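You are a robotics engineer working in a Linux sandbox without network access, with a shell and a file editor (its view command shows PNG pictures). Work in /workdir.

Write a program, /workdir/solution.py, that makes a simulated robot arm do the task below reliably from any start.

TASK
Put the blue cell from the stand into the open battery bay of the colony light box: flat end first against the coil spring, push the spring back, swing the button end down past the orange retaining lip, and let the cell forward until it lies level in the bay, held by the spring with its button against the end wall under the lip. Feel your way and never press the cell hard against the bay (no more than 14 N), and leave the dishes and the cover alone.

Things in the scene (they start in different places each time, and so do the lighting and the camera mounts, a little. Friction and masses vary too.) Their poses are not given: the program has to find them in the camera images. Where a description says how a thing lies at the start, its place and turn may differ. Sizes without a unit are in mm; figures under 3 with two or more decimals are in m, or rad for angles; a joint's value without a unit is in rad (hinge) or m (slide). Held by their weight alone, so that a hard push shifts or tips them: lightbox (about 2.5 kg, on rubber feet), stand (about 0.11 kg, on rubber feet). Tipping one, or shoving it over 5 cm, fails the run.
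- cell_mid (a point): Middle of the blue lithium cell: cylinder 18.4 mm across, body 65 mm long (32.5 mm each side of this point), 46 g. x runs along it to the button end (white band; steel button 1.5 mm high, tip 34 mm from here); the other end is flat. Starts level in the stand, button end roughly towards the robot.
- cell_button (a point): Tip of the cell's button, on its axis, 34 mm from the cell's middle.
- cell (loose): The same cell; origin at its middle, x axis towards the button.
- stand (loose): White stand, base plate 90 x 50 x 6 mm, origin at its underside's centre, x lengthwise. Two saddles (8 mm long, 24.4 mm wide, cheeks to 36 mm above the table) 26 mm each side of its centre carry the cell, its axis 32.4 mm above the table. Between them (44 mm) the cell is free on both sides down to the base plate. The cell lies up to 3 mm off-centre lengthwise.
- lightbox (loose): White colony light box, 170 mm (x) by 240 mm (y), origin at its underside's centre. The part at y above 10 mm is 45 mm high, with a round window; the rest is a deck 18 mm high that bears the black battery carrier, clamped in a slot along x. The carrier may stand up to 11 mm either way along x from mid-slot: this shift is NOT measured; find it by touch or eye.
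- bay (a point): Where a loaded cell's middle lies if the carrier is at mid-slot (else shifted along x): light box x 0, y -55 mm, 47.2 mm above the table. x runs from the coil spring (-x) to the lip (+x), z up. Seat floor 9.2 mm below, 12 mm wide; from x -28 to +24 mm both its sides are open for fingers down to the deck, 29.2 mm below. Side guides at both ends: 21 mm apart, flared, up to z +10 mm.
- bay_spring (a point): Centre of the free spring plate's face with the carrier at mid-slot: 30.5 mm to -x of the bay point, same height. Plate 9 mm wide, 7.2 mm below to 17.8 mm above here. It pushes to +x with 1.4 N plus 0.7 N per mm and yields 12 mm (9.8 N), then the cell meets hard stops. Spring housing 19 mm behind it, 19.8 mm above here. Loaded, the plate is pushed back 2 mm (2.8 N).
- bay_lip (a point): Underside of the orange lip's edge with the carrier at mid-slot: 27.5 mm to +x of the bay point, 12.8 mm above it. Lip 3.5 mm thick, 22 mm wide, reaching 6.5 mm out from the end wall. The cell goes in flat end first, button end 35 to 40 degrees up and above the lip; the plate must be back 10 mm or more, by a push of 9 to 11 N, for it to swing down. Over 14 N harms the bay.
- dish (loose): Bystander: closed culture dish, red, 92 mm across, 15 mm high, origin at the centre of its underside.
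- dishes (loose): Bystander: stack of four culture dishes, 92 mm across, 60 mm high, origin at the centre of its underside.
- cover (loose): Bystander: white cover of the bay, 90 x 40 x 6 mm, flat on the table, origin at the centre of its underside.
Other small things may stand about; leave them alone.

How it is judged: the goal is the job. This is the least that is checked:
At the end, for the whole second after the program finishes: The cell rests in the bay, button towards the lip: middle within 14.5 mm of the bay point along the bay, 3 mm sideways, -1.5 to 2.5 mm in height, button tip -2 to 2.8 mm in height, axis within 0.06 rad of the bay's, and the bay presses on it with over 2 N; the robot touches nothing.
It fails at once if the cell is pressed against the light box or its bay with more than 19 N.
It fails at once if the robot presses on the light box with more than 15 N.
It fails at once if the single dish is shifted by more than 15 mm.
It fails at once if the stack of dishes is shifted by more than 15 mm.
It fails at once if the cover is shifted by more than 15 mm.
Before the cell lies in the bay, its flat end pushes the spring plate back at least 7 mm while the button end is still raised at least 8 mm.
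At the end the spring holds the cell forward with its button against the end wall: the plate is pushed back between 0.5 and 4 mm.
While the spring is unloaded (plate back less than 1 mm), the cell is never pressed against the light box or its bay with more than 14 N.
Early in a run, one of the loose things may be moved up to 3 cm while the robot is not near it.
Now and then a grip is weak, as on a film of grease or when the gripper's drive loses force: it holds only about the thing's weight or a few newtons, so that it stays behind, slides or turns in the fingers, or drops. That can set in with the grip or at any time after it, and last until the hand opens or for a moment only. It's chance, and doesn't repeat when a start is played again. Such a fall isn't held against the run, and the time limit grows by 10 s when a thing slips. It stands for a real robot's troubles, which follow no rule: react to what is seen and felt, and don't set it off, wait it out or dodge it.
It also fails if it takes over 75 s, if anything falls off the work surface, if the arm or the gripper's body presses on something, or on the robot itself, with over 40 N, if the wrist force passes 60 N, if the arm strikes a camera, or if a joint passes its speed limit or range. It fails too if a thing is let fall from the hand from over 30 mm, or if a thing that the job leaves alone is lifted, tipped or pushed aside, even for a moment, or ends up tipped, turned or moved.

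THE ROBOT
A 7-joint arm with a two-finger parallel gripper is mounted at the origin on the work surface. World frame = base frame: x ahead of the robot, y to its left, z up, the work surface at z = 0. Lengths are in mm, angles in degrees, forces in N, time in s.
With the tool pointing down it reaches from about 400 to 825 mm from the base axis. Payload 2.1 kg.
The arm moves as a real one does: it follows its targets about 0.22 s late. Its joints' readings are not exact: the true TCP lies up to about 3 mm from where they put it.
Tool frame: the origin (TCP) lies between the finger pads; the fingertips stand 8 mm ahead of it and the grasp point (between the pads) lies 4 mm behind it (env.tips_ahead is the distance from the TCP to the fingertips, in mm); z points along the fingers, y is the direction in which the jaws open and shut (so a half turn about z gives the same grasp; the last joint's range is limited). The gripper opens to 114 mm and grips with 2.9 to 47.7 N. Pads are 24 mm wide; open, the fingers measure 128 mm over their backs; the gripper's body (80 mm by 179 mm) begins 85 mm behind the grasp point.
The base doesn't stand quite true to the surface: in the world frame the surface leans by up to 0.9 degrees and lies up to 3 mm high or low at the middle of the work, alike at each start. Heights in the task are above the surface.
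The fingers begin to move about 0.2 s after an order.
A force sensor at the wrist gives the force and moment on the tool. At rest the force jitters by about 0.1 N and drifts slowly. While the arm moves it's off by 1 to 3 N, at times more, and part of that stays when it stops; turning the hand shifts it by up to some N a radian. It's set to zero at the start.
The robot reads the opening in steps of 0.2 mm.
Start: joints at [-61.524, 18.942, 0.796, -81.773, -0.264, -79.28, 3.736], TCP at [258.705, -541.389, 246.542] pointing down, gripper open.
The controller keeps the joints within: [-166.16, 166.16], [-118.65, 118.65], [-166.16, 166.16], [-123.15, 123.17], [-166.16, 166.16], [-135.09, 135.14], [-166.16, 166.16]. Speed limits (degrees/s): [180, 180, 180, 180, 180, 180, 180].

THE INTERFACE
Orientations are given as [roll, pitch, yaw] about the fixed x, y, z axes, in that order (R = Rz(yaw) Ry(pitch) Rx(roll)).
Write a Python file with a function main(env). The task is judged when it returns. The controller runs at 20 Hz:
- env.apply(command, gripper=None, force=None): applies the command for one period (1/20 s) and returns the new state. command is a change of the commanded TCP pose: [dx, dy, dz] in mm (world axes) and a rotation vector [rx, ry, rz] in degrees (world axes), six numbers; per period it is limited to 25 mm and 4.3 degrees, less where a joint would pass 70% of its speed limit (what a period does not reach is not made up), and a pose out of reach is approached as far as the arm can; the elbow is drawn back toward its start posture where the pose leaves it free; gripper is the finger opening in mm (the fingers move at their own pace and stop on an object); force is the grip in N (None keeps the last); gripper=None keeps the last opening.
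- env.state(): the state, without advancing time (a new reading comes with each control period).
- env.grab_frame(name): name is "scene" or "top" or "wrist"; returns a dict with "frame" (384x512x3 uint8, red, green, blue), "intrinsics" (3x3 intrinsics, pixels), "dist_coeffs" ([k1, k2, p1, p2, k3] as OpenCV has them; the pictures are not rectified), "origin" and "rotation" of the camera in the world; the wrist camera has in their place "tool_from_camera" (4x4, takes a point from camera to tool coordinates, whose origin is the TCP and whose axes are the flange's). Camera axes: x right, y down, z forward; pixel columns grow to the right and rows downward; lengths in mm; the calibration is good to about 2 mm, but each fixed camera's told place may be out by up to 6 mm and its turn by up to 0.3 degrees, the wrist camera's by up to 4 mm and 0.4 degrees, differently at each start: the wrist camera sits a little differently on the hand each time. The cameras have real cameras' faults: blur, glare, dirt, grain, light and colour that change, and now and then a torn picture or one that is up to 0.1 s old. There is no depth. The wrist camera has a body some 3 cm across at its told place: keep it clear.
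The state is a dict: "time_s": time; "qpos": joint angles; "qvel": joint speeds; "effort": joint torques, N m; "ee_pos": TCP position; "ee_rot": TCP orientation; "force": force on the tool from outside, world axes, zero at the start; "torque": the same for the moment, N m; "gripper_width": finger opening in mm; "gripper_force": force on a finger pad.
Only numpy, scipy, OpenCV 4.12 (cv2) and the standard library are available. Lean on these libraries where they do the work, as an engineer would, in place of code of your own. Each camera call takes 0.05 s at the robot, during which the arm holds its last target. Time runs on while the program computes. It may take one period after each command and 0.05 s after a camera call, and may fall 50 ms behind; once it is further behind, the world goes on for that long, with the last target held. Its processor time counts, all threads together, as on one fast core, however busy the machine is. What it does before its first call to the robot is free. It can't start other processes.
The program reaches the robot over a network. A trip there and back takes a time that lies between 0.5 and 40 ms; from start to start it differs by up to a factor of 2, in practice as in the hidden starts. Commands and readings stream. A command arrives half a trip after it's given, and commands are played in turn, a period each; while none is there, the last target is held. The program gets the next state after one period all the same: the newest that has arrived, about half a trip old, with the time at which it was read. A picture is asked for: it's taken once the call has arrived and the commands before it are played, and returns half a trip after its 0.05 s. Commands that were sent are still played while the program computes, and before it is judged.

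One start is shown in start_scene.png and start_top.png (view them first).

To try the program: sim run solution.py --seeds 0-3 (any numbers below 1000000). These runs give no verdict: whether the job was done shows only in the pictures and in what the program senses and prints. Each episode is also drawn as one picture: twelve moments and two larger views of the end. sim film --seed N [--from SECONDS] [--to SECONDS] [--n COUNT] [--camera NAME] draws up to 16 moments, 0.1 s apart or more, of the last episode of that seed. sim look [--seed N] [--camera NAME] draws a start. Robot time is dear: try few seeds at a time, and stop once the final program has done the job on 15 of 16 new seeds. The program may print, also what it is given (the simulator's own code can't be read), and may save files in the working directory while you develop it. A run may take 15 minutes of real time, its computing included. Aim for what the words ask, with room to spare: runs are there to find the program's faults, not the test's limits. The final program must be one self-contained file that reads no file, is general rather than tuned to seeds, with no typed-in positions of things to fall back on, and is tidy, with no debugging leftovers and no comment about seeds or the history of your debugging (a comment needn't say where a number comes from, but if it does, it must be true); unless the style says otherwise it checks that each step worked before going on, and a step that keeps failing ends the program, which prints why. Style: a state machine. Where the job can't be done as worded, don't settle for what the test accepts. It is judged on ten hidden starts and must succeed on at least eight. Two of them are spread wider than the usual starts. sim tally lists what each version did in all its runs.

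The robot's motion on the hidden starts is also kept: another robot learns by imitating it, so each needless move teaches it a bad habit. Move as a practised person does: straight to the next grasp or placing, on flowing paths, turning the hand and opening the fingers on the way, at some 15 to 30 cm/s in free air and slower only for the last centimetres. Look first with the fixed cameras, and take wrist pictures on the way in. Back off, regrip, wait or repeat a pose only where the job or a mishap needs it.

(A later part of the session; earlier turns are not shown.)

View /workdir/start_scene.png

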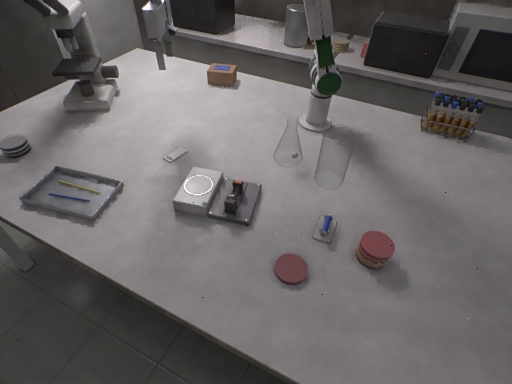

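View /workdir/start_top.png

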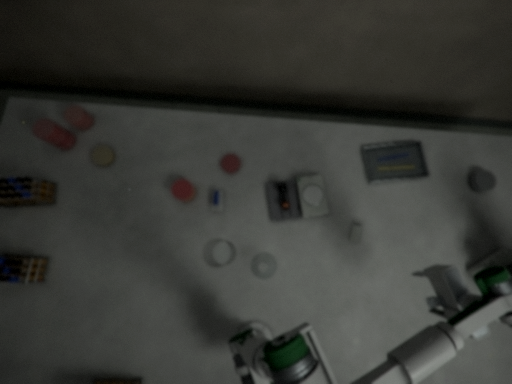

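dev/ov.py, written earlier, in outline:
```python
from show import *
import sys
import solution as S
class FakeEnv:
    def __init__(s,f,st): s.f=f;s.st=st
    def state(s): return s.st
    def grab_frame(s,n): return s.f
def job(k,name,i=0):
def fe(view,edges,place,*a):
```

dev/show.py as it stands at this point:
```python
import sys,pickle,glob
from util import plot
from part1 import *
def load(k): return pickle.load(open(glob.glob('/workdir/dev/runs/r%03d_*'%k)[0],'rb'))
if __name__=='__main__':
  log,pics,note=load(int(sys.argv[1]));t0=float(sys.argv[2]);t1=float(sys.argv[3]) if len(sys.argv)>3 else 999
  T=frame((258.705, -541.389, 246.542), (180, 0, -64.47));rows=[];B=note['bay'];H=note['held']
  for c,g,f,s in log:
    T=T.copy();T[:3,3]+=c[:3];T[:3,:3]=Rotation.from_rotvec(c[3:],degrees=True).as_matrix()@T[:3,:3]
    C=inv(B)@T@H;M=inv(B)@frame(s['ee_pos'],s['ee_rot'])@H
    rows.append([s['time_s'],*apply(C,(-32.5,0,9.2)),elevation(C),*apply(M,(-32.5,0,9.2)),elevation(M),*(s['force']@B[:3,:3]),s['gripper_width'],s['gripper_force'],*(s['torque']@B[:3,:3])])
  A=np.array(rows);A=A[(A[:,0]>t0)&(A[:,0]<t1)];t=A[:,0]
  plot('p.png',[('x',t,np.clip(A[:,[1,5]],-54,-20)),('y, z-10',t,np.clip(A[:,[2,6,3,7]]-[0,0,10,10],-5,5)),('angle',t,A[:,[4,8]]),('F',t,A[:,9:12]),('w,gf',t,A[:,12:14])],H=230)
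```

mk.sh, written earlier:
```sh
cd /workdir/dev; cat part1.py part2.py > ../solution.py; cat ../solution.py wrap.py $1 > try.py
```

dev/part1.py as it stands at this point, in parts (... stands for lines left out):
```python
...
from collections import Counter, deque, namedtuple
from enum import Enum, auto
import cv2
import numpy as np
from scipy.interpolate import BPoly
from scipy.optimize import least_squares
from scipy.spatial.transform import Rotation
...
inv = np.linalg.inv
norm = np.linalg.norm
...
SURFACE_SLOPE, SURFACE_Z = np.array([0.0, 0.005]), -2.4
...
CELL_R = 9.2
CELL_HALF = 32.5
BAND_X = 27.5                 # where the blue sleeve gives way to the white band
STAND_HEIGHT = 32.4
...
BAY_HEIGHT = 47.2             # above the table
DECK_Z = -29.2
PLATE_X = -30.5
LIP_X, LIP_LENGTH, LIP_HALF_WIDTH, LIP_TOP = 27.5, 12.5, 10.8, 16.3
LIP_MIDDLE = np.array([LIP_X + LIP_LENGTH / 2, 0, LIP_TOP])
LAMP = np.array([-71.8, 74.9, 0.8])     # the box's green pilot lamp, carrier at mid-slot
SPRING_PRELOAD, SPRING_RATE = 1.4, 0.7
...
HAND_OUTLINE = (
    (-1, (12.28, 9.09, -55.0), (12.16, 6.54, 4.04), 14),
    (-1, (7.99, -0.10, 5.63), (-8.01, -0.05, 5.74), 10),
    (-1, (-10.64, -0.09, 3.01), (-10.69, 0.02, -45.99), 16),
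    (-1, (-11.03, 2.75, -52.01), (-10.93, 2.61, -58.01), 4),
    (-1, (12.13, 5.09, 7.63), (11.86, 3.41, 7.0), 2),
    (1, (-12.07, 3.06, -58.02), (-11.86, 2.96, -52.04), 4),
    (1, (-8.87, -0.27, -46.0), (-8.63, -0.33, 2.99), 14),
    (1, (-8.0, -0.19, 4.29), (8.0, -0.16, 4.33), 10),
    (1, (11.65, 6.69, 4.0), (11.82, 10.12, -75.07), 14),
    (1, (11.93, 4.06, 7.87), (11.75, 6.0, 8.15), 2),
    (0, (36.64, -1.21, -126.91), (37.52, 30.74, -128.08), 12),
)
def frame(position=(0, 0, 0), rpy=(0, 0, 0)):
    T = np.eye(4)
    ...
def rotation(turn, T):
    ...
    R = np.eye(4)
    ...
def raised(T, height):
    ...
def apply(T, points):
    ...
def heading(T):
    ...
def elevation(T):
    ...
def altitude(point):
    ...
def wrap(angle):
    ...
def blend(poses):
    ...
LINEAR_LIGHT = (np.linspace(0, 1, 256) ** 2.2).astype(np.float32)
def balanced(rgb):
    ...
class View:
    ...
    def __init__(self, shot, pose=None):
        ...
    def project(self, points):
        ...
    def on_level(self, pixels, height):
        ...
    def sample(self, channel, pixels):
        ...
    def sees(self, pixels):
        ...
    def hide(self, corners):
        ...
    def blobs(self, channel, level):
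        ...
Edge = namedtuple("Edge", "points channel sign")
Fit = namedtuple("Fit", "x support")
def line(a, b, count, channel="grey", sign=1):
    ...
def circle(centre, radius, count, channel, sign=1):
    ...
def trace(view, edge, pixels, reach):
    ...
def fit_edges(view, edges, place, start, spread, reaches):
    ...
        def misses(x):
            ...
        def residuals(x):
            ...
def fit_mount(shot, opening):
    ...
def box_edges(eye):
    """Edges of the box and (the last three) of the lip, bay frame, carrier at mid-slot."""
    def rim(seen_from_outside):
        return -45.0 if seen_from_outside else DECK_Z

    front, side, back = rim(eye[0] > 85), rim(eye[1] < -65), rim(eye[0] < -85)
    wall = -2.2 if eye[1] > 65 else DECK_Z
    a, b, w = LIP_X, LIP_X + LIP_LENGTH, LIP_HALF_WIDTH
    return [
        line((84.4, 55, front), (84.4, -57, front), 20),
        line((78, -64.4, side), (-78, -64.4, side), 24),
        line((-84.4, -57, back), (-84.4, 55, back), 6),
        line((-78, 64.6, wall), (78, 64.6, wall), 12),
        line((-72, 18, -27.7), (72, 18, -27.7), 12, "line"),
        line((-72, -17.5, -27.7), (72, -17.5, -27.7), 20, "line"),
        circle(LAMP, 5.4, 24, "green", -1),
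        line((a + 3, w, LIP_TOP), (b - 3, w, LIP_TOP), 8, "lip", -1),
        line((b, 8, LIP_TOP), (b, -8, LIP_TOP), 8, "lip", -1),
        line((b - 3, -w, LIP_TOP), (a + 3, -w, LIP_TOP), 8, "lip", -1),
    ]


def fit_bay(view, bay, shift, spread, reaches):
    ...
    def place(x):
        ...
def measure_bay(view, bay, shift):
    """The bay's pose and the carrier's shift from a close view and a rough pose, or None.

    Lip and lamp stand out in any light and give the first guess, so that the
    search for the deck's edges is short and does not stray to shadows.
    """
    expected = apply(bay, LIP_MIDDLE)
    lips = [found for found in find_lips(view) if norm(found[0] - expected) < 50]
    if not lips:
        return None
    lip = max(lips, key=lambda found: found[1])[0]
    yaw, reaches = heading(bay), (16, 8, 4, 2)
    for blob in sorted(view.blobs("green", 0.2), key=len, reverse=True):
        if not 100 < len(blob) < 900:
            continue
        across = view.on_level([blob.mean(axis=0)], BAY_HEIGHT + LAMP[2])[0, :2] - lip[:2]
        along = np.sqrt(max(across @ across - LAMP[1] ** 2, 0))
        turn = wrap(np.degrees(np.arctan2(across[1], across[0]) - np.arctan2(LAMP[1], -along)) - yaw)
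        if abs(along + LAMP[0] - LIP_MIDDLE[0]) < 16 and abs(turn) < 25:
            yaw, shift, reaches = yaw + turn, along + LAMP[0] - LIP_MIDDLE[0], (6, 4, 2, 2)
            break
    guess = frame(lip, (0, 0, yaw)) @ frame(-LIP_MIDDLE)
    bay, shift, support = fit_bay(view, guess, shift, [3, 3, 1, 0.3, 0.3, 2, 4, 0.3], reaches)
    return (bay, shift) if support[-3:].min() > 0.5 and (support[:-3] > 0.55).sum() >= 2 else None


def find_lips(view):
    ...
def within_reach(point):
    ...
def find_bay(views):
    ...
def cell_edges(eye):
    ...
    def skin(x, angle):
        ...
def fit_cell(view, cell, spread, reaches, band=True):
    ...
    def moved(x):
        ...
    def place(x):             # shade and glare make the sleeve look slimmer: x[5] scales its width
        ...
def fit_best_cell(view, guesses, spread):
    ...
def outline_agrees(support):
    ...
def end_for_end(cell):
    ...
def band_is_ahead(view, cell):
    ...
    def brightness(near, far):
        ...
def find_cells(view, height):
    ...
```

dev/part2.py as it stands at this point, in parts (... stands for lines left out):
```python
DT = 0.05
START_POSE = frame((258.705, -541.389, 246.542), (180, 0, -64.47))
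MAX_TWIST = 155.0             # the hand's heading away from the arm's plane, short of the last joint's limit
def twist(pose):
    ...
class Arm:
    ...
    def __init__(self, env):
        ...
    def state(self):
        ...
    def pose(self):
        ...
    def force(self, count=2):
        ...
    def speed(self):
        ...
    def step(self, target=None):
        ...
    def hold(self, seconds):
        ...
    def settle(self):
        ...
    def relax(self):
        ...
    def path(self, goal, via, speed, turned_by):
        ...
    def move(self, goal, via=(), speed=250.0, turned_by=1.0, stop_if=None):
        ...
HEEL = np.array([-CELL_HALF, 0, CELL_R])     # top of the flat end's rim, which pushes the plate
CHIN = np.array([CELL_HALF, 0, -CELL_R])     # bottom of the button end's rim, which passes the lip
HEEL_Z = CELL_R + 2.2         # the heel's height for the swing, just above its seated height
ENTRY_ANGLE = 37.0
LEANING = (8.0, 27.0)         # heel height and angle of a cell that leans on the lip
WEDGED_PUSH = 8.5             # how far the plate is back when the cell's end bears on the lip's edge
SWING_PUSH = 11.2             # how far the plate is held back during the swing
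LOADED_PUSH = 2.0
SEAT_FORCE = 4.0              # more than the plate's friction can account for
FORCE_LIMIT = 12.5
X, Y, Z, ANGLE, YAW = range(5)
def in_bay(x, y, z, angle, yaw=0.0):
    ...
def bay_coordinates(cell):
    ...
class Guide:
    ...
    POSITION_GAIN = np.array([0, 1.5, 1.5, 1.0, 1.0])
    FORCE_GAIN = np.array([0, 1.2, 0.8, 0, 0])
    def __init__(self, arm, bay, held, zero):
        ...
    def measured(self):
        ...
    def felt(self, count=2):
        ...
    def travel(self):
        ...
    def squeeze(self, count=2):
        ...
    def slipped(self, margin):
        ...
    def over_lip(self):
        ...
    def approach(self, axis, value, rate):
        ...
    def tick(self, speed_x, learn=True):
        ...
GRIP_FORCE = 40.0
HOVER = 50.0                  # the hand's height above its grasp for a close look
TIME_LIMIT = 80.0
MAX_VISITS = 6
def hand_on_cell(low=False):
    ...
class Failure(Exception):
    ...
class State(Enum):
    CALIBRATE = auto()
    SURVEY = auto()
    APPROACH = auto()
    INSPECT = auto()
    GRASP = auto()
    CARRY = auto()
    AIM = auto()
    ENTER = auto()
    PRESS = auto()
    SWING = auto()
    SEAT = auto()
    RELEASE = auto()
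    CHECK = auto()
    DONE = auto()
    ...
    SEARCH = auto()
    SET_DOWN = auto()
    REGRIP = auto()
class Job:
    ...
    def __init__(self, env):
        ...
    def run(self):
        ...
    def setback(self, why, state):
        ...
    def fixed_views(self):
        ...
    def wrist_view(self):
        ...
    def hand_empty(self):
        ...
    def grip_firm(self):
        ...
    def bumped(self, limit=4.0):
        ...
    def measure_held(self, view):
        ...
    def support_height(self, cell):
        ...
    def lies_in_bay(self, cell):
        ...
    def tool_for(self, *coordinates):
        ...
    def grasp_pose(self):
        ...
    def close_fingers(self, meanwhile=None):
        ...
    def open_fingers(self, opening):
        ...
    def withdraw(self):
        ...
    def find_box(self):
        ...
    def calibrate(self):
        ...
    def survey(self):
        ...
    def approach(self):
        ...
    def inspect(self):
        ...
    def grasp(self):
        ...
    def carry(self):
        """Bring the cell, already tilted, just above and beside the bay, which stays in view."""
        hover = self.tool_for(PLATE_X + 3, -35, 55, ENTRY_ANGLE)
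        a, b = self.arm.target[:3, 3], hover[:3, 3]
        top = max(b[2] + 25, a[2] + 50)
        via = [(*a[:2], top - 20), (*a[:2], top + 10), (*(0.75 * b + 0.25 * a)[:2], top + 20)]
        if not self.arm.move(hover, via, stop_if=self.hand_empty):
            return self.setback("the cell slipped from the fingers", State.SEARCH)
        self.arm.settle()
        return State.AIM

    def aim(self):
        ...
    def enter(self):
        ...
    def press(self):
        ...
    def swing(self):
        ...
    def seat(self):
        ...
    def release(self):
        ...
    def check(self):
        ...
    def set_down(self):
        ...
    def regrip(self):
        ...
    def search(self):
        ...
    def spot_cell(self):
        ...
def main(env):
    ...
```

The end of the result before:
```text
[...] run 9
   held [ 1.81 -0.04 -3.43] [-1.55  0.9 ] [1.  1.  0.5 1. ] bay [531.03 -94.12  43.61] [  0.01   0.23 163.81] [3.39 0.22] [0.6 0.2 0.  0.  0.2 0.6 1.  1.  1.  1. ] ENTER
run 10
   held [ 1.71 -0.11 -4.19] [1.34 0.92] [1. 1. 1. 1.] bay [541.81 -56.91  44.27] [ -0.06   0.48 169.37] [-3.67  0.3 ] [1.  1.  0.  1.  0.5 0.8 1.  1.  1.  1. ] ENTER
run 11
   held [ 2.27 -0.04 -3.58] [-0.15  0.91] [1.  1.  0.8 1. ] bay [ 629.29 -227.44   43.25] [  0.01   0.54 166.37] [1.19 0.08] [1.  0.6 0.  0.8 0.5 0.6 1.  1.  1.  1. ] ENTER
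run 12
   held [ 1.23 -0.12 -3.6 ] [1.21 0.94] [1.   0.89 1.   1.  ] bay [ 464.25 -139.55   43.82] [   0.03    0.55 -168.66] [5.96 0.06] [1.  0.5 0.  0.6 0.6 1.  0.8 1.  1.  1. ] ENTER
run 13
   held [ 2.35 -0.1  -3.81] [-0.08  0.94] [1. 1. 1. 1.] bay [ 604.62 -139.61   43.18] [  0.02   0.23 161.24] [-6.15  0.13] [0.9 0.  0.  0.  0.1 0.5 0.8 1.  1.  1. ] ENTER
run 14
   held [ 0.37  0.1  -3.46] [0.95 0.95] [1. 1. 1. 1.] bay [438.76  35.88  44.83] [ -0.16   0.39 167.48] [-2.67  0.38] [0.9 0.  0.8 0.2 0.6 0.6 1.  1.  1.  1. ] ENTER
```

```bash
cd /workdir/dev; cat > ev2.py <<'E'
from ov import *
A=[]
for k in map(int,sys.argv[1:]):
    r=job(k,'aim')
    if not r: continue
    J,f,_=r;J.aim();v,E,P,r=rec[-1];o=[]
    for e,uv in zip(E,np.split(v.project(P),np.cumsum([len(e.points) for e in E])[:-1])):
        h,n,ok=S.trace(v,e,uv,4);d=((h-uv)*n).sum(1);o.append(np.median(d[ok]) if ok.sum()>2 else np.nan)
    print(k,np.array(o).round(1))
    if k in (7,8,13,14): A.append(picture(f,-1,(0,270,140,450),3))
if len(A)==4: cv2.imwrite('p.png',np.vstack([np.hstack(A[:2]),np.hstack(A[2:])]))
E
python3 ev2.py 3 4 5 6 7 8 9 10 11 12 13 14
```

View /workdir/dev/p.png

```text
3 [-0.2  0.2 -0.1  0.3 -0.2  0.1  0.   0.   0.1 -0. ]
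4 [-0.1  0.2  nan  0.3  0.   0.3  0.2  0.2  0.   0.2]
5 [-0.1  0.3  nan  0.1  0.6  0.5  0.1  0.1  0.  -0. ]
6 [-0.1  0.1  nan  1.1 -0.6 -0.5  0.1  0.1  0.  -0.2]
7 [-0.1  nan  nan  nan -0.  -0.1  0.5  0.1  0.  -0.1]
[ 1.74 -0.04 -0.18 -0.15  0.3   0.23  9.7   0.3 ] [0.57 0.   0.   0.   0.67 0.85 0.67 1.   1.   1.  ]
8 [-0.9  0.   nan  nan  0.3  0.2  0.2 -0.   0.1 -0. ]
[ 0.5  -0.28  1.05 -0.12  0.13  0.01 10.91  0.12] [0.27 1.   0.   0.   0.58 0.45 0.74 1.   1.   1.  ]
9 [-0.1  3.2  nan  3.  -0.1 -0.1  0.4  0.1  0.  -0. ]
10 [-0.2  0.2 -1.6  0.7  0.2  0.   0.3  0.   0.  -0.1]
11 [-0.2  0.8  nan  0.7  0.4  0.2  0.   0.1 -0.   0. ]
12 [-0.4 -0.4  nan  0.4  0.1 -0.1  0.6  0.1  0.   0.1]
13 [-0.2  3.  -3.5  2.1  0.3  0.2  0.2  0.1 -0.   0. ]
[ 1.03  0.33 -0.98  0.02  0.23 -0.19 -6.15  0.13] [0.92 0.   0.   0.   0.08 0.5  0.83 1.   1.   1.  ]
14 [-0.2  nan -0.2  2.2 -0.3 -0.8  0.3  0.1  0.  -0.1]
[ 1.66 -0.12 -0.18 -0.16  0.39  0.02 -2.67  0.38] [0.86 0.   0.83 0.17 0.58 0.55 1.   1.   1.   1.  ]
```

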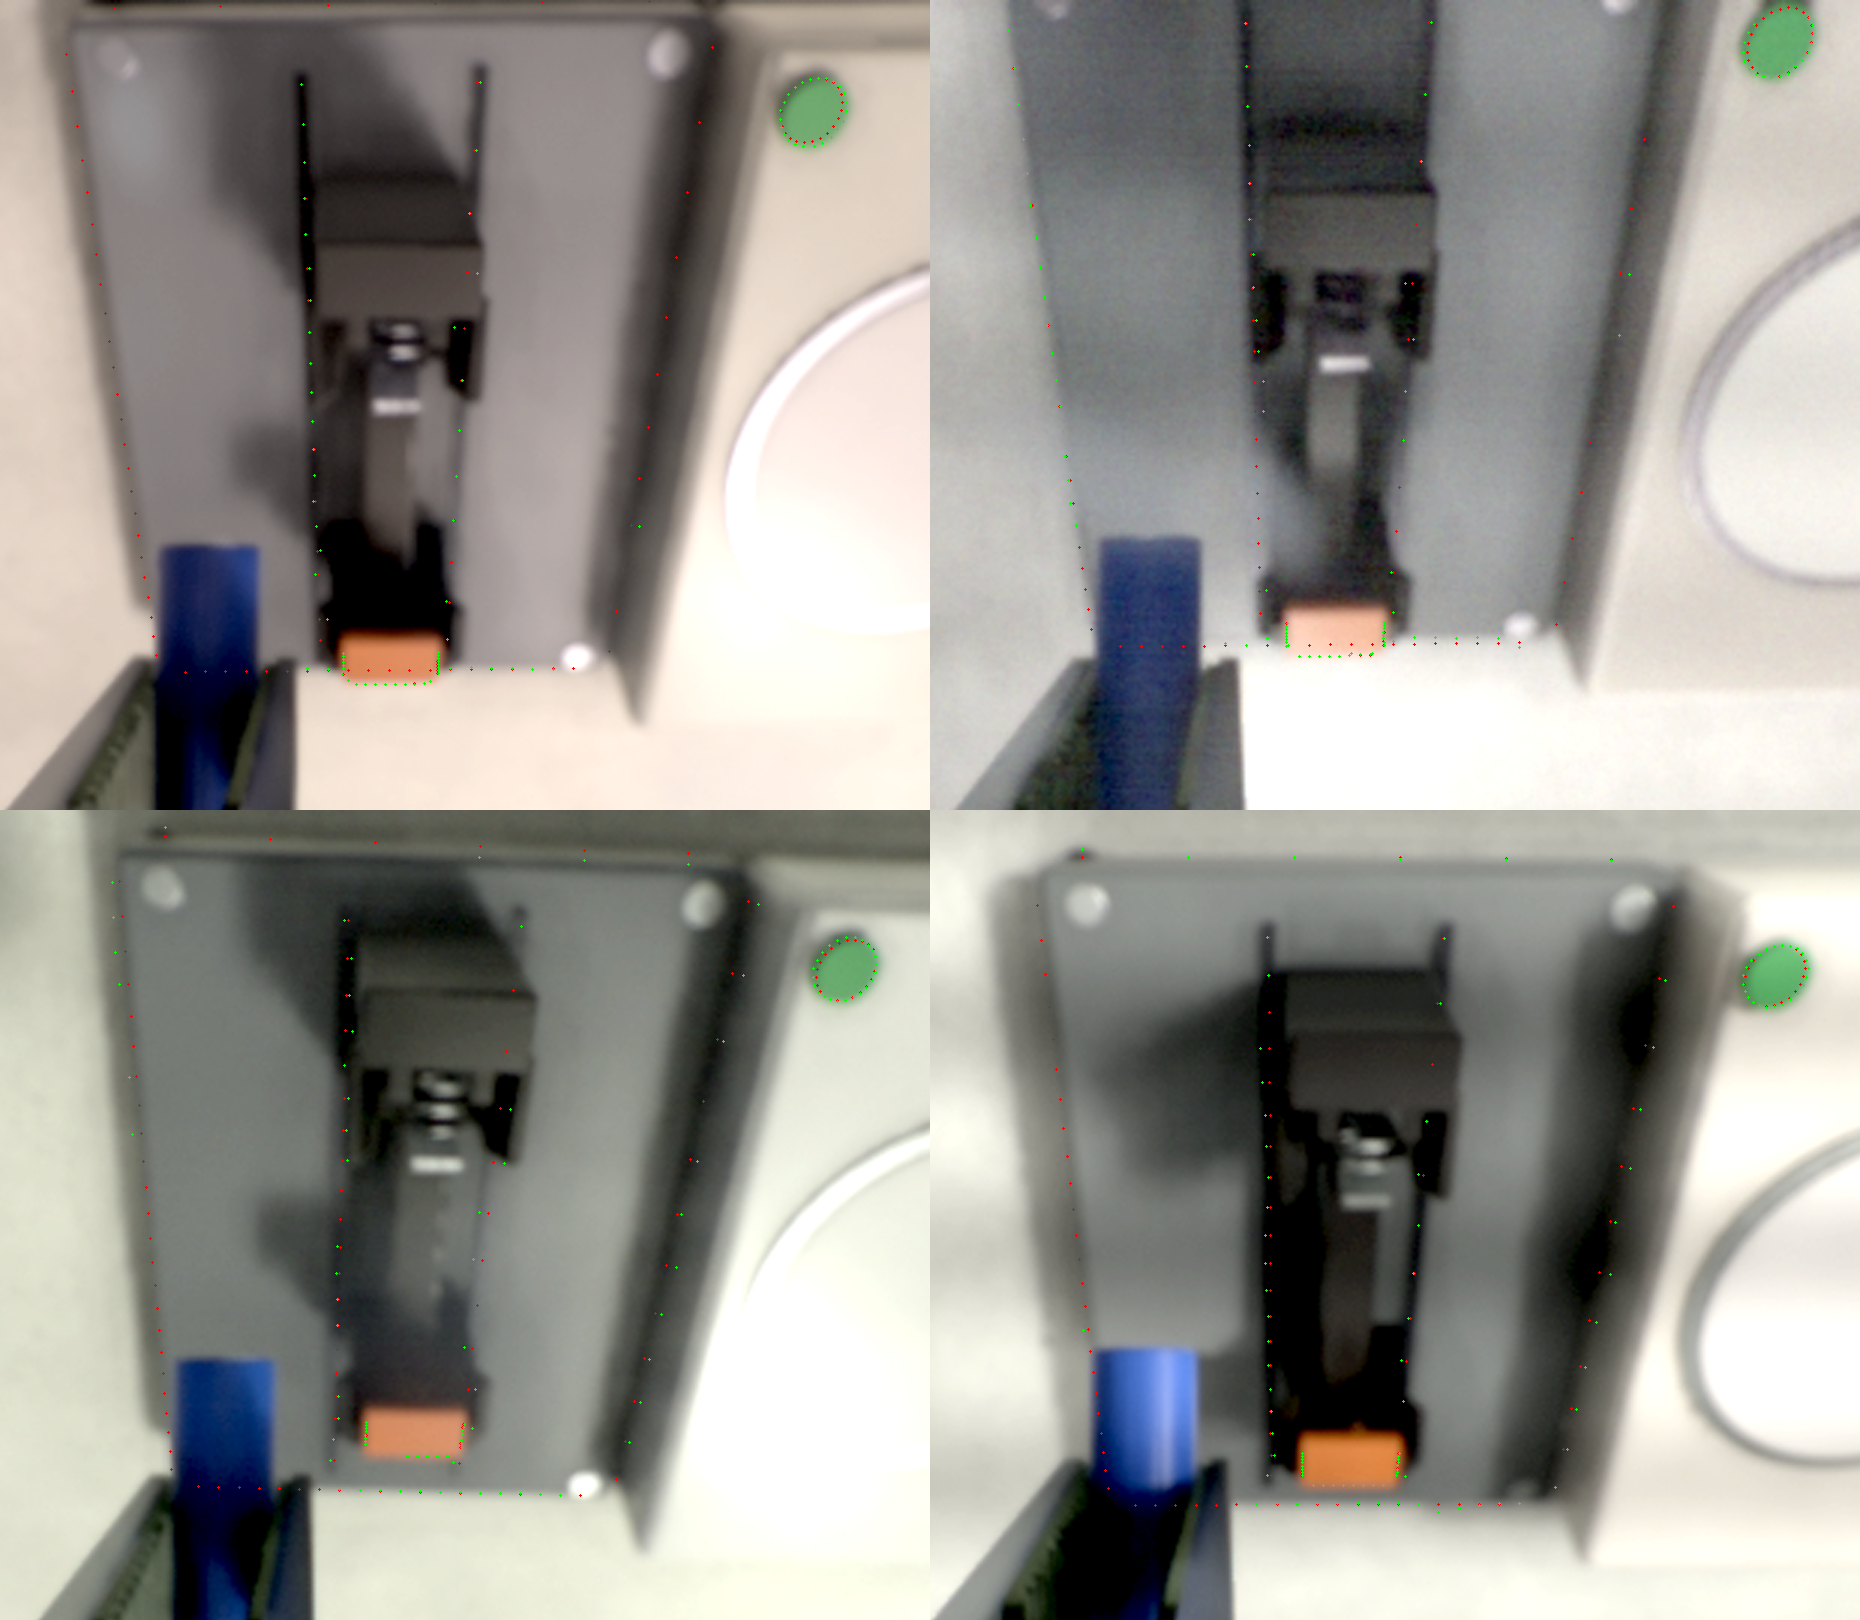

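```bash
cd /workdir/dev; python3 - <<'E'
s=open('part1.py').read()
s=s.replace("circle(LAMP, 5.4,","circle(LAMP, 5.55,")
s=s.replace("        line((84.4, 55, front), (84.4, -57, front), 20),\n","        line((84.3, 50, front), (84.3, 20, front), 14),\n        line((84.3, -20, front), (84.3, -50, front), 8),\n")
s=s.replace("(support[:-3] > 0.55).sum() >= 2","np.sort(support[:-3])[-3:].mean() > 0.5")
open('part1.py','w').write(s)
s=open('part2.py').read()
s=s.replace("self.tool_for(PLATE_X + 3, -35, 55,","self.tool_for(PLATE_X + 2 - 0.5 * max(self.shift, 0), -35, 55,").replace("just above and beside the bay, which stays in view.","just above and beside the bay, with lip and lamp in view.")
open('part2.py','w').write(s)
E
sh mk.sh; cd ..; sim run dev/try.py --seeds 4,8,11,13-17 | grep -v -e drawn -e printed
```

```text
seed 4: ran (18.57 s, 0.24 s of it while the program computed)
  peaks (forces smoothed over 0.04 s; joint_speed as a share of its limit): {'wrist_N': 10.23, 'joint_speed': 0.5}
       4.4 inspect [412.67 235.98  30.98] -158.8 F0[ 1.38 -0.39 -0.2 ]
       5.8 grasp held[ 1.29  0.   -3.46] y0.00
       8.3 aim held[ 1.97  0.01 -3.37] 0.1 bay[531.65 -94.29  44.36][  0.02  -0.24 163.93] s2.6 F1[ 1.1  -0.09 -0.71]
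      11.3 press [-42.08   0.37  11.12  37.47  -0.03] F[8.37 0.39 0.73] plate -31.9 trim[ 0.01  0.27 -0.41  0.11] max8.6
      13.7 swing [-42.75   0.05  11.96   0.8   -0.01] F[ 9.67 -0.15  1.96] plate -31.9 trim[-0.14  4.54 -1.18  0.15] max10.6
      15.7 seat [-33.22  -0.26   9.81  -0.51   0.05] F[-0.06  0.47  4.4 ] plate -31.9 trim[-0.14  4.54 -1.18  0.15] max9.9
      17.3 check F3[ 0.4  -0.3   0.14] [-32.09  -0.39   9.18   0.04   0.39] [1.  1.  0.7]
    The cell is loaded.
    /workdir/dev/runs/r016_76.pkl
seed 8: ran (18.8 s, 0.18 s of it while the program computed)
  peaks (forces smoothed over 0.04 s; joint_speed as a share of its limit): {'wrist_N': 10.92, 'joint_speed': 0.49}
       4.9 inspect [469.55 219.09  31.16] 157.5 F0[1.03 0.26 0.08]
       6.4 grasp held[ 2.04  0.   -4.13] y0.69
       8.7 aim held[ 1.8  -0.02 -4.3 ] 0.1 bay[495.16 -11.03  44.62][  -0.15    0.39 -168.13] s9.7 F1[ 1.88  0.25 -0.75]
      11.8 press [-43.12   0.17  11.03  37.51  -0.1 ] F[ 8.31 -0.95  0.44] plate -33.1 trim[-1.14  0.18 -0.47  0.01] max8.5
      14.2 swing [-43.48   0.05  11.48   0.74  -0.13] F[ 9.57 -0.95  1.5 ] plate -33.1 trim[-4.54  4.1  -1.42  0.35] max11.1
      15.9 seat [-34.83  -0.25  10.5   -0.63  -0.06] F[3.73 0.21 5.06] plate -33.1 trim[-4.54  4.1  -1.42  0.35] max9.8
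      17.5 check F3[1.73 0.28 0.12] [-35.24  -0.15   9.2    0.01  -0.19] [1.  1.  0.6]
    The cell is loaded.
    /workdir/dev/runs/r015_132.pkl
seed 11: ran (20.42 s, 0.19 s of it while the program computed)
  peaks (forces smoothed over 0.04 s; joint_speed as a share of its limit): {'wrist_N': 10.96, 'joint_speed': 0.37}
       4.4 inspect [630.14  87.51  30.28] -154.5 F0[ 0.44  0.3  -0.04]
       5.9 grasp held[ 1.68  0.   -3.6 ] y0.27
       8.1 aim held[ 2.3  -0.04 -3.56] 0.0 bay[ 605.64 -138.95   43.99][ -0.1    0.45 161.75] s-6.7 F1[ 0.71 -0.06 -0.7 ]
    9.6 s: the grip will not do for pushing the spring; next SET_DOWN
      11.3 set_down 
      12.2 regrip 
      13.5 press [-42.02   0.11  10.71  37.33  -0.08] F[8.29 0.11 0.53] plate -32.1 trim[ 0.03 -0.94 -0.5  -0.02] max8.4
      15.9 swing [-42.1   -0.27  11.02   0.88  -0.03] F[9.66 0.07 1.14] plate -32.1 trim[-0.13  5.28 -1.43  0.08] max11.3
      17.6 seat [-34.16  -0.3   10.8   -0.6    0.11] F[ 3.48 -0.23  4.03] plate -32.1 trim[-0.13  5.28 -1.43  0.08] max10.0
      19.1 check F3[-0.16  0.16  0.19] [-34.13  -0.26   9.21  -0.01  -0.08] [1.  1.  0.5]
    The cell is loaded.
    /workdir/dev/runs/r017_404.pkl
seed 13: ran (21.87 s, 0.16 s of it while the program computed)
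  peaks (forces smoothed over 0.04 s; joint_speed as a share of its limit): {'wrist_N': 13.2, 'joint_speed': 0.4}
       5.0 inspect [545.78 263.69  31.53] -156.3 F0[ 0.46 -0.68 -0.16]
       6.5 grasp held[ 2.53  0.   -3.91] y-0.05
       8.7 aim held[ 2.08  0.1  -3.92] 0.0 bay[583.18 -27.66  44.84][ -0.17   0.69 170.85] s-8.4 F1[ 1.01 -0.45 -0.56]
      11.8 press [-44.08   0.21  11.09  37.51  -0.24] F[8.34 0.34 0.13] plate -34.1 trim[-0.18  0.33 -0.4   0.16] max8.4
    13.6 s: the cell caught on its way down; next PRESS
      13.6 swing [-42.88   0.02  12.24  15.78   0.46] F[ 7.83  0.04 -1.5 ] plate -34.1 trim[-0.02  4.2  -1.16  0.32] max14.1
      14.0 press [-42.27   0.04  12.1   17.56   0.4 ] F[ 8.25 -0.12 -0.55] plate -33.1 trim[-0.09  3.39 -0.9   0.16] max8.3
    14.8 s: the cell caught on its way down; next PRESS
      14.8 swing [-43.66   0.04  12.04  17.56   0.21] F[ 8.5  -0.02 -0.34] plate -33.1 trim[-0.1   3.36 -0.98  0.04] max13.4
      14.8 press [-43.66   0.04  12.04  17.56   0.21] F[ 8.5  -0.02 -0.34] plate -33.7 trim[-0.1   3.36 -0.98  0.04] max8.4
    15.6 s: the cell caught on its way down; next PRESS
      15.6 swing [-43.84   0.06  11.95  17.9    0.15] F[8.9  0.04 0.08] plate -33.7 trim[-0.09  3.04 -0.89 -0.02] max14.3
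      16.8 press [-44.53   0.18  11.58  33.63  -0.41] F[ 8.42  0.28 -1.37] plate -34.4 trim[-0.25  1.66 -0.78  0.05] max9.1
    18.7 s: the cell caught on its way down; next PRESS
      18.7 swing [-43.25   0.03  12.23  15.65   0.47] F[ 7.47 -0.28 -1.07] plate -34.4 trim[ 0.1   4.23 -1.2   0.32] max14.1
      19.0 press [-42.66   0.04  12.09  17.36   0.41] F[ 8.24  0.07 -0.65] plate -33.4 trim[ 0.04  3.61 -0.95  0.18] max8.4
    19.8 s: the cell caught on its way down; next PRESS
      19.8 swing [-43.82   0.06  12.07  17.35   0.23] F[ 8.47 -0.21 -0.3 ] plate -33.4 trim[ 0.05  3.56 -1.01  0.05] max13.9
      19.8 press [-43.82   0.06  12.07  17.35   0.23] F[ 8.47 -0.21 -0.3 ] plate -34.0 trim[ 0.05  3.56 -1.01  0.05] max8.3
    20.6 s: the cell caught on its way down; next PRESS
      20.6 swing [-44.09   0.07  11.93  18.23   0.13] F[ 8.37 -0.13  0.28] plate -34.0 trim[ 0.01  3.07 -0.91 -0.04] max13.7
    Stopped: PRESS keeps failing: the cell caught on its way down
    /workdir/dev/runs/r018_676.pkl
seed 14: ran (22.69 s, 0.05 s of it while the program computed)
  peaks (forces smoothed over 0.04 s; joint_speed as a share of its limit): {'wrist_N': 14.38, 'joint_speed': 0.33}
       4.6 inspect [610.3  290.23  31.66] 178.2 F0[ 0.41  0.17 -0.06]
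       6.0 grasp held[ 2.92  0.   -4.12] y-0.73
       8.6 aim held[ 3.32  0.04 -3.87] -0.0 bay[674.04 -52.03  44.54][  -0.08    0.54 -165.42] s4.4 F1[-0.1   0.19 -0.33]
    10.1 s: the grip will not do for pushing the spring; next SET_DOWN
      11.8 set_down 
      12.9 regrip 
      14.5 press [-43.49   1.5   10.65  37.4   -0.68] F[ 8.28 -0.07 -2.35] plate -33.8 trim[-2.75 -0.3  -0.34  0.39] max8.9
    16.8 s: the cell caught on its way down; next PRESS
      16.8 swing [-42.03   1.31  11.36   7.25  -0.11] F[ 7.24  0.89 -1.59] plate -33.8 trim[-6.65  3.79 -1.5   0.61] max13.4
      17.2 press [-41.73   1.36  11.25   8.71  -0.15] F[ 8.38  0.27 -0.8 ] plate -32.4 trim[-7.    3.23 -1.3   0.67] max8.5
    18.0 s: the cell caught on its way down; next PRESS
      18.0 swing [-43.17   1.27  11.3    8.77  -0.05] F[ 8.4   1.17 -1.6 ] plate -32.4 trim[-7.    3.2  -1.35  0.72] max13.1
      18.0 press [-43.17   1.27  11.3    8.77  -0.05] F[ 8.4   1.17 -1.6 ] plate -33.4 trim[-7.    3.2  -1.35  0.72] max8.5
    18.8 s: the cell caught on its way down; next PRESS
      18.8 swing [-43.81   1.29  11.18   9.41  -0.02] F[ 8.91  0.94 -0.93] plate -33.4 trim[-7.    2.74 -1.25  0.74] max14.3
      18.8 press [-43.81   1.29  11.18   9.41  -0.02] F[ 8.91  0.94 -0.93] plate -33.2 trim[-7.    2.74 -1.25  0.74] max9.0
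    19.7 s: the cell caught on its way down; next PRESS
      19.7 swing [-43.65   1.29  11.17  10.14  -0.01] F[ 8.81  0.81 -0.87] plate -33.2 trim[-7.    2.59 -1.17  0.75] max14.1
      19.7 press [-43.65   1.29  11.17  10.14  -0.01] F[ 8.81  0.81 -0.87] plate -33.2 trim[-7.    2.59 -1.17  0.75] max8.8
    20.5 s: the cell caught on its way down; next PRESS
      20.5 swing [-43.54   1.31  11.15  10.78  -0.02] F[ 8.7   0.84 -0.98] plate -33.2 trim[-7.    2.52 -1.12  0.77] max13.9
      20.5 press [-43.54   1.31  11.15  10.78  -0.02] F[ 8.7   0.84 -0.98] plate -33.3 trim[-7.    2.52 -1.12  0.77] max8.7
    21.4 s: the cell caught on its way down; next PRESS
      21.4 swing [-43.54   1.33  11.14  11.5   -0.02] F[ 8.69  0.71 -0.78] plate -33.3 trim[-7.    2.43 -1.09  0.78] max13.7
    Stopped: PRESS keeps failing: the cell caught on its way down
    /workdir/dev/runs/r022_341.pkl
seed 15: ran (18.07 s, 0.12 s of it while the program computed)
  peaks (forces smoothed over 0.04 s; joint_speed as a share of its limit): {'wrist_N': 10.95, 'joint_speed': 0.38}
       4.1 inspect [525.67 164.52  31.1 ] 177.3 F0[-0.83  0.12 -0.09]
       5.6 grasp held[ 3.25  0.   -4.19] y-0.77
       7.9 aim held[ 2.8   0.05 -4.17] 0.0 bay[ 649.67 -100.32   44.43][ -0.14   0.2  162.05] s2.9 F1[-0.45  0.13 -0.14]
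      10.9 press [-42.69   0.22  11.03  37.52  -0.  ] F[ 8.3   0.63 -0.12] plate -32.8 trim[ 0.01  0.27 -0.4   0.07] max8.6
      13.3 swing [-43.73  -0.22  11.1    0.78   0.09] F[ 9.34 -0.05  1.22] plate -32.8 trim[ 0.83  5.39 -1.4   0.02] max11.1
      15.2 seat [-33.81  -0.05  10.32  -0.56  -0.03] F[ 2.07 -0.5   4.91] plate -32.8 trim[ 0.83  5.39 -1.4   0.02] max9.6
      16.8 check F3[-0.5  -0.11  0.15] [-33.48   0.05   9.21  -0.01  -0.45] [1.  1.  0.4]
    The cell is loaded.
    /workdir/dev/runs/r019_590.pkl
seed 16: ran (18.42 s, 0.21 s of it while the program computed)
  peaks (forces smoothed over 0.04 s; joint_speed as a share of its limit): {'wrist_N': 10.31, 'joint_speed': 0.41}
       4.2 inspect [462.09 136.74  30.91] 153.3 F0[0.54 0.21 0.1 ]
       5.6 grasp held[ 1.27  0.   -3.42] y0.11
       8.1 aim held[ 0.99  0.03 -3.36] -0.1 bay[ 547.28 -217.59   43.06][ -0.04   0.47 174.46] s3.9 F1[ 0.63  0.45 -0.82]
      11.2 press [-42.12   0.18  10.96  37.5   -0.06] F[ 8.21 -1.56 -0.37] plate -32.1 trim[-1.    0.15 -0.4  -0.01] max8.4
      13.6 swing [-42.89   0.01  11.19   0.8   -0.12] F[ 8.7  -1.63  1.41] plate -32.1 trim[-4.74  4.45 -1.4   0.22] max10.7
      15.6 seat [-33.49  -0.59  10.72  -0.58   0.16] F[1.75 0.82 4.33] plate -32.1 trim[-4.74  4.45 -1.4   0.22] max9.2
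      17.1 check F3[0.68 0.39 0.23] [-33.1   -0.62   9.18   0.05   0.31] [1. 1. 1.]
    The cell is loaded.
    /workdir/dev/runs/r020_62.pkl
seed 17: ran (18.77 s, 0.11 s of it while the program computed)
  peaks (forces smoothed over 0.04 s; joint_speed as a share of its limit): {'wrist_N': 11.14, 'joint_speed': 0.37}
       4.6 inspect [570.   156.92  31.02] -166.4 F0[-0.33 -0.41 -0.11]
       6.1 grasp held[ 2.56  0.   -3.91] y-0.06
       8.6 aim held[ 2.73 -0.1  -3.95] -0.0 bay[ 655.29 -182.22   43.89][ -0.06   0.43 175.09] s-5.4 F1[-0.51 -0.31 -0.36]
      11.6 press [-42.62   0.08  11.02  37.52  -0.01] F[ 8.3  -0.99 -0.06] plate -32.8 trim[-0.38  0.29 -0.41 -0.08] max8.5
      14.0 swing [-43.59  -0.25  11.25   0.8   -0.04] F[ 9.38 -0.79  0.81] plate -32.8 trim[-2.55  5.28 -1.42  0.07] max11.4
      15.9 seat [-33.81  -0.28  10.48  -0.55   0.01] F[ 2.05 -0.3   4.04] plate -32.8 trim[-2.55  5.28 -1.42  0.07] max9.6
      17.5 check F3[-0.31 -0.15 -0.23] [-32.92  -0.52   9.2    0.03  -0.07] [1. 1. 1.]
    The cell is loaded.
    /workdir/dev/runs/r021_401.pkl
8 run
```

```bash
cd /workdir/dev; python3 - <<'E'
from show import *
for k in (17,22):
    log,_,_=load(k);print([(round(l[3]['time_s'],2),round(l[3]['gripper_width'],1),round(l[3]['gripper_force'],1)) for l in log[::4] if 5.5<l[3]['time_s']<13.5])
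E
python3 show.py 18 10 16; cp p.png raw.png; python3 show.py 22 9.5 19;  sim film --seed 14 --from 10 --to 17 --n 12 --camera wrist
```

View /workdir/dev/raw.png

View /workdir/dev/p.png

```text
[(5.71, 29.4, 0.0), (5.91, 16.5, 40.0), (6.11, 16.7, 21.6), (6.31, 16.7, 21.4), (6.51, 16.7, 21.4), (6.71, 16.7, 21.4), (6.91, 16.7, 21.4), (7.11, 16.7, 21.4), (7.31, 16.7, 21.4), (7.51, 16.7, 21.4), (7.71, 16.7, 21.4), (7.91, 16.7, 21.4), (8.22, 16.7, 21.4), (8.42, 16.7, 21.4), (8.62, 16.7, 21.4), (8.82, 16.7, 21.4), (9.02, 16.7, 21.4), (9.22, 16.7, 21.4), (9.42, 16.7, 21.4), (9.62, 16.7, 21.4), (9.82, 16.7, 21.4), (10.02, 16.7, 21.4), (10.22, 16.7, 21.4), (10.42, 16.7, 21.4), (10.62, 16.7, 21.4), (10.82, 16.7, 21.4), (11.02, 16.7, 21.4), (11.22, 24.2, 0.0), (11.42, 26.9, 0.0), (11.62, 27.1, 0.0), (11.82, 27.1, 0.0), (12.02, 24.0, 0.0), (12.28, 16.5, 40.0), (12.47, 16.5, 40.0), (12.68, 16.5, 40.0), (12.88, 16.5, 40.0), (13.07, 16.5, 40.0), (13.28, 16.5, 40.0), (13.47, 16.5, 40.0)]
[(5.68, 34.1, 0.0), (6.0, 18.4, 0.0), (6.2, 16.5, 40.0), (6.4, 16.9, 8.3), (6.6, 16.9, 8.3), (6.8, 16.9, 8.3), (7.0, 16.9, 8.3), (7.2, 16.9, 8.3), (7.4, 16.9, 8.3), (7.6, 16.9, 8.3), (7.8, 16.9, 8.3), (8.0, 16.9, 8.3), (8.2, 16.9, 8.3), (8.4, 16.9, 8.3), (8.72, 16.9, 8.3), (8.92, 16.9, 8.3), (9.12, 16.9, 8.3), (9.32, 16.9, 8.3), (9.52, 16.9, 8.3), (9.72, 16.9, 8.3), (9.92, 16.9, 8.3), (10.12, 16.9, 8.3), (10.32, 16.9, 8.3), (10.52, 16.9, 8.3), (10.72, 16.9, 8.3), (10.92, 16.9, 8.3), (11.12, 16.9, 8.3), (11.32, 16.9, 8.3), (11.52, 16.9, 8.3), (11.72, 23.7, 0.0), (11.92, 26.9, 0.0), (12.12, 27.1, 0.0), (12.32, 27.1, 0.0), (12.52, 27.1, 0.0), (12.72, 24.9, 0.0), (12.98, 16.5, 40.0), (13.18, 16.5, 40.0), (13.38, 16.5, 40.0)]
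picture: /workdir/dev/pics/part_0_14.png
```

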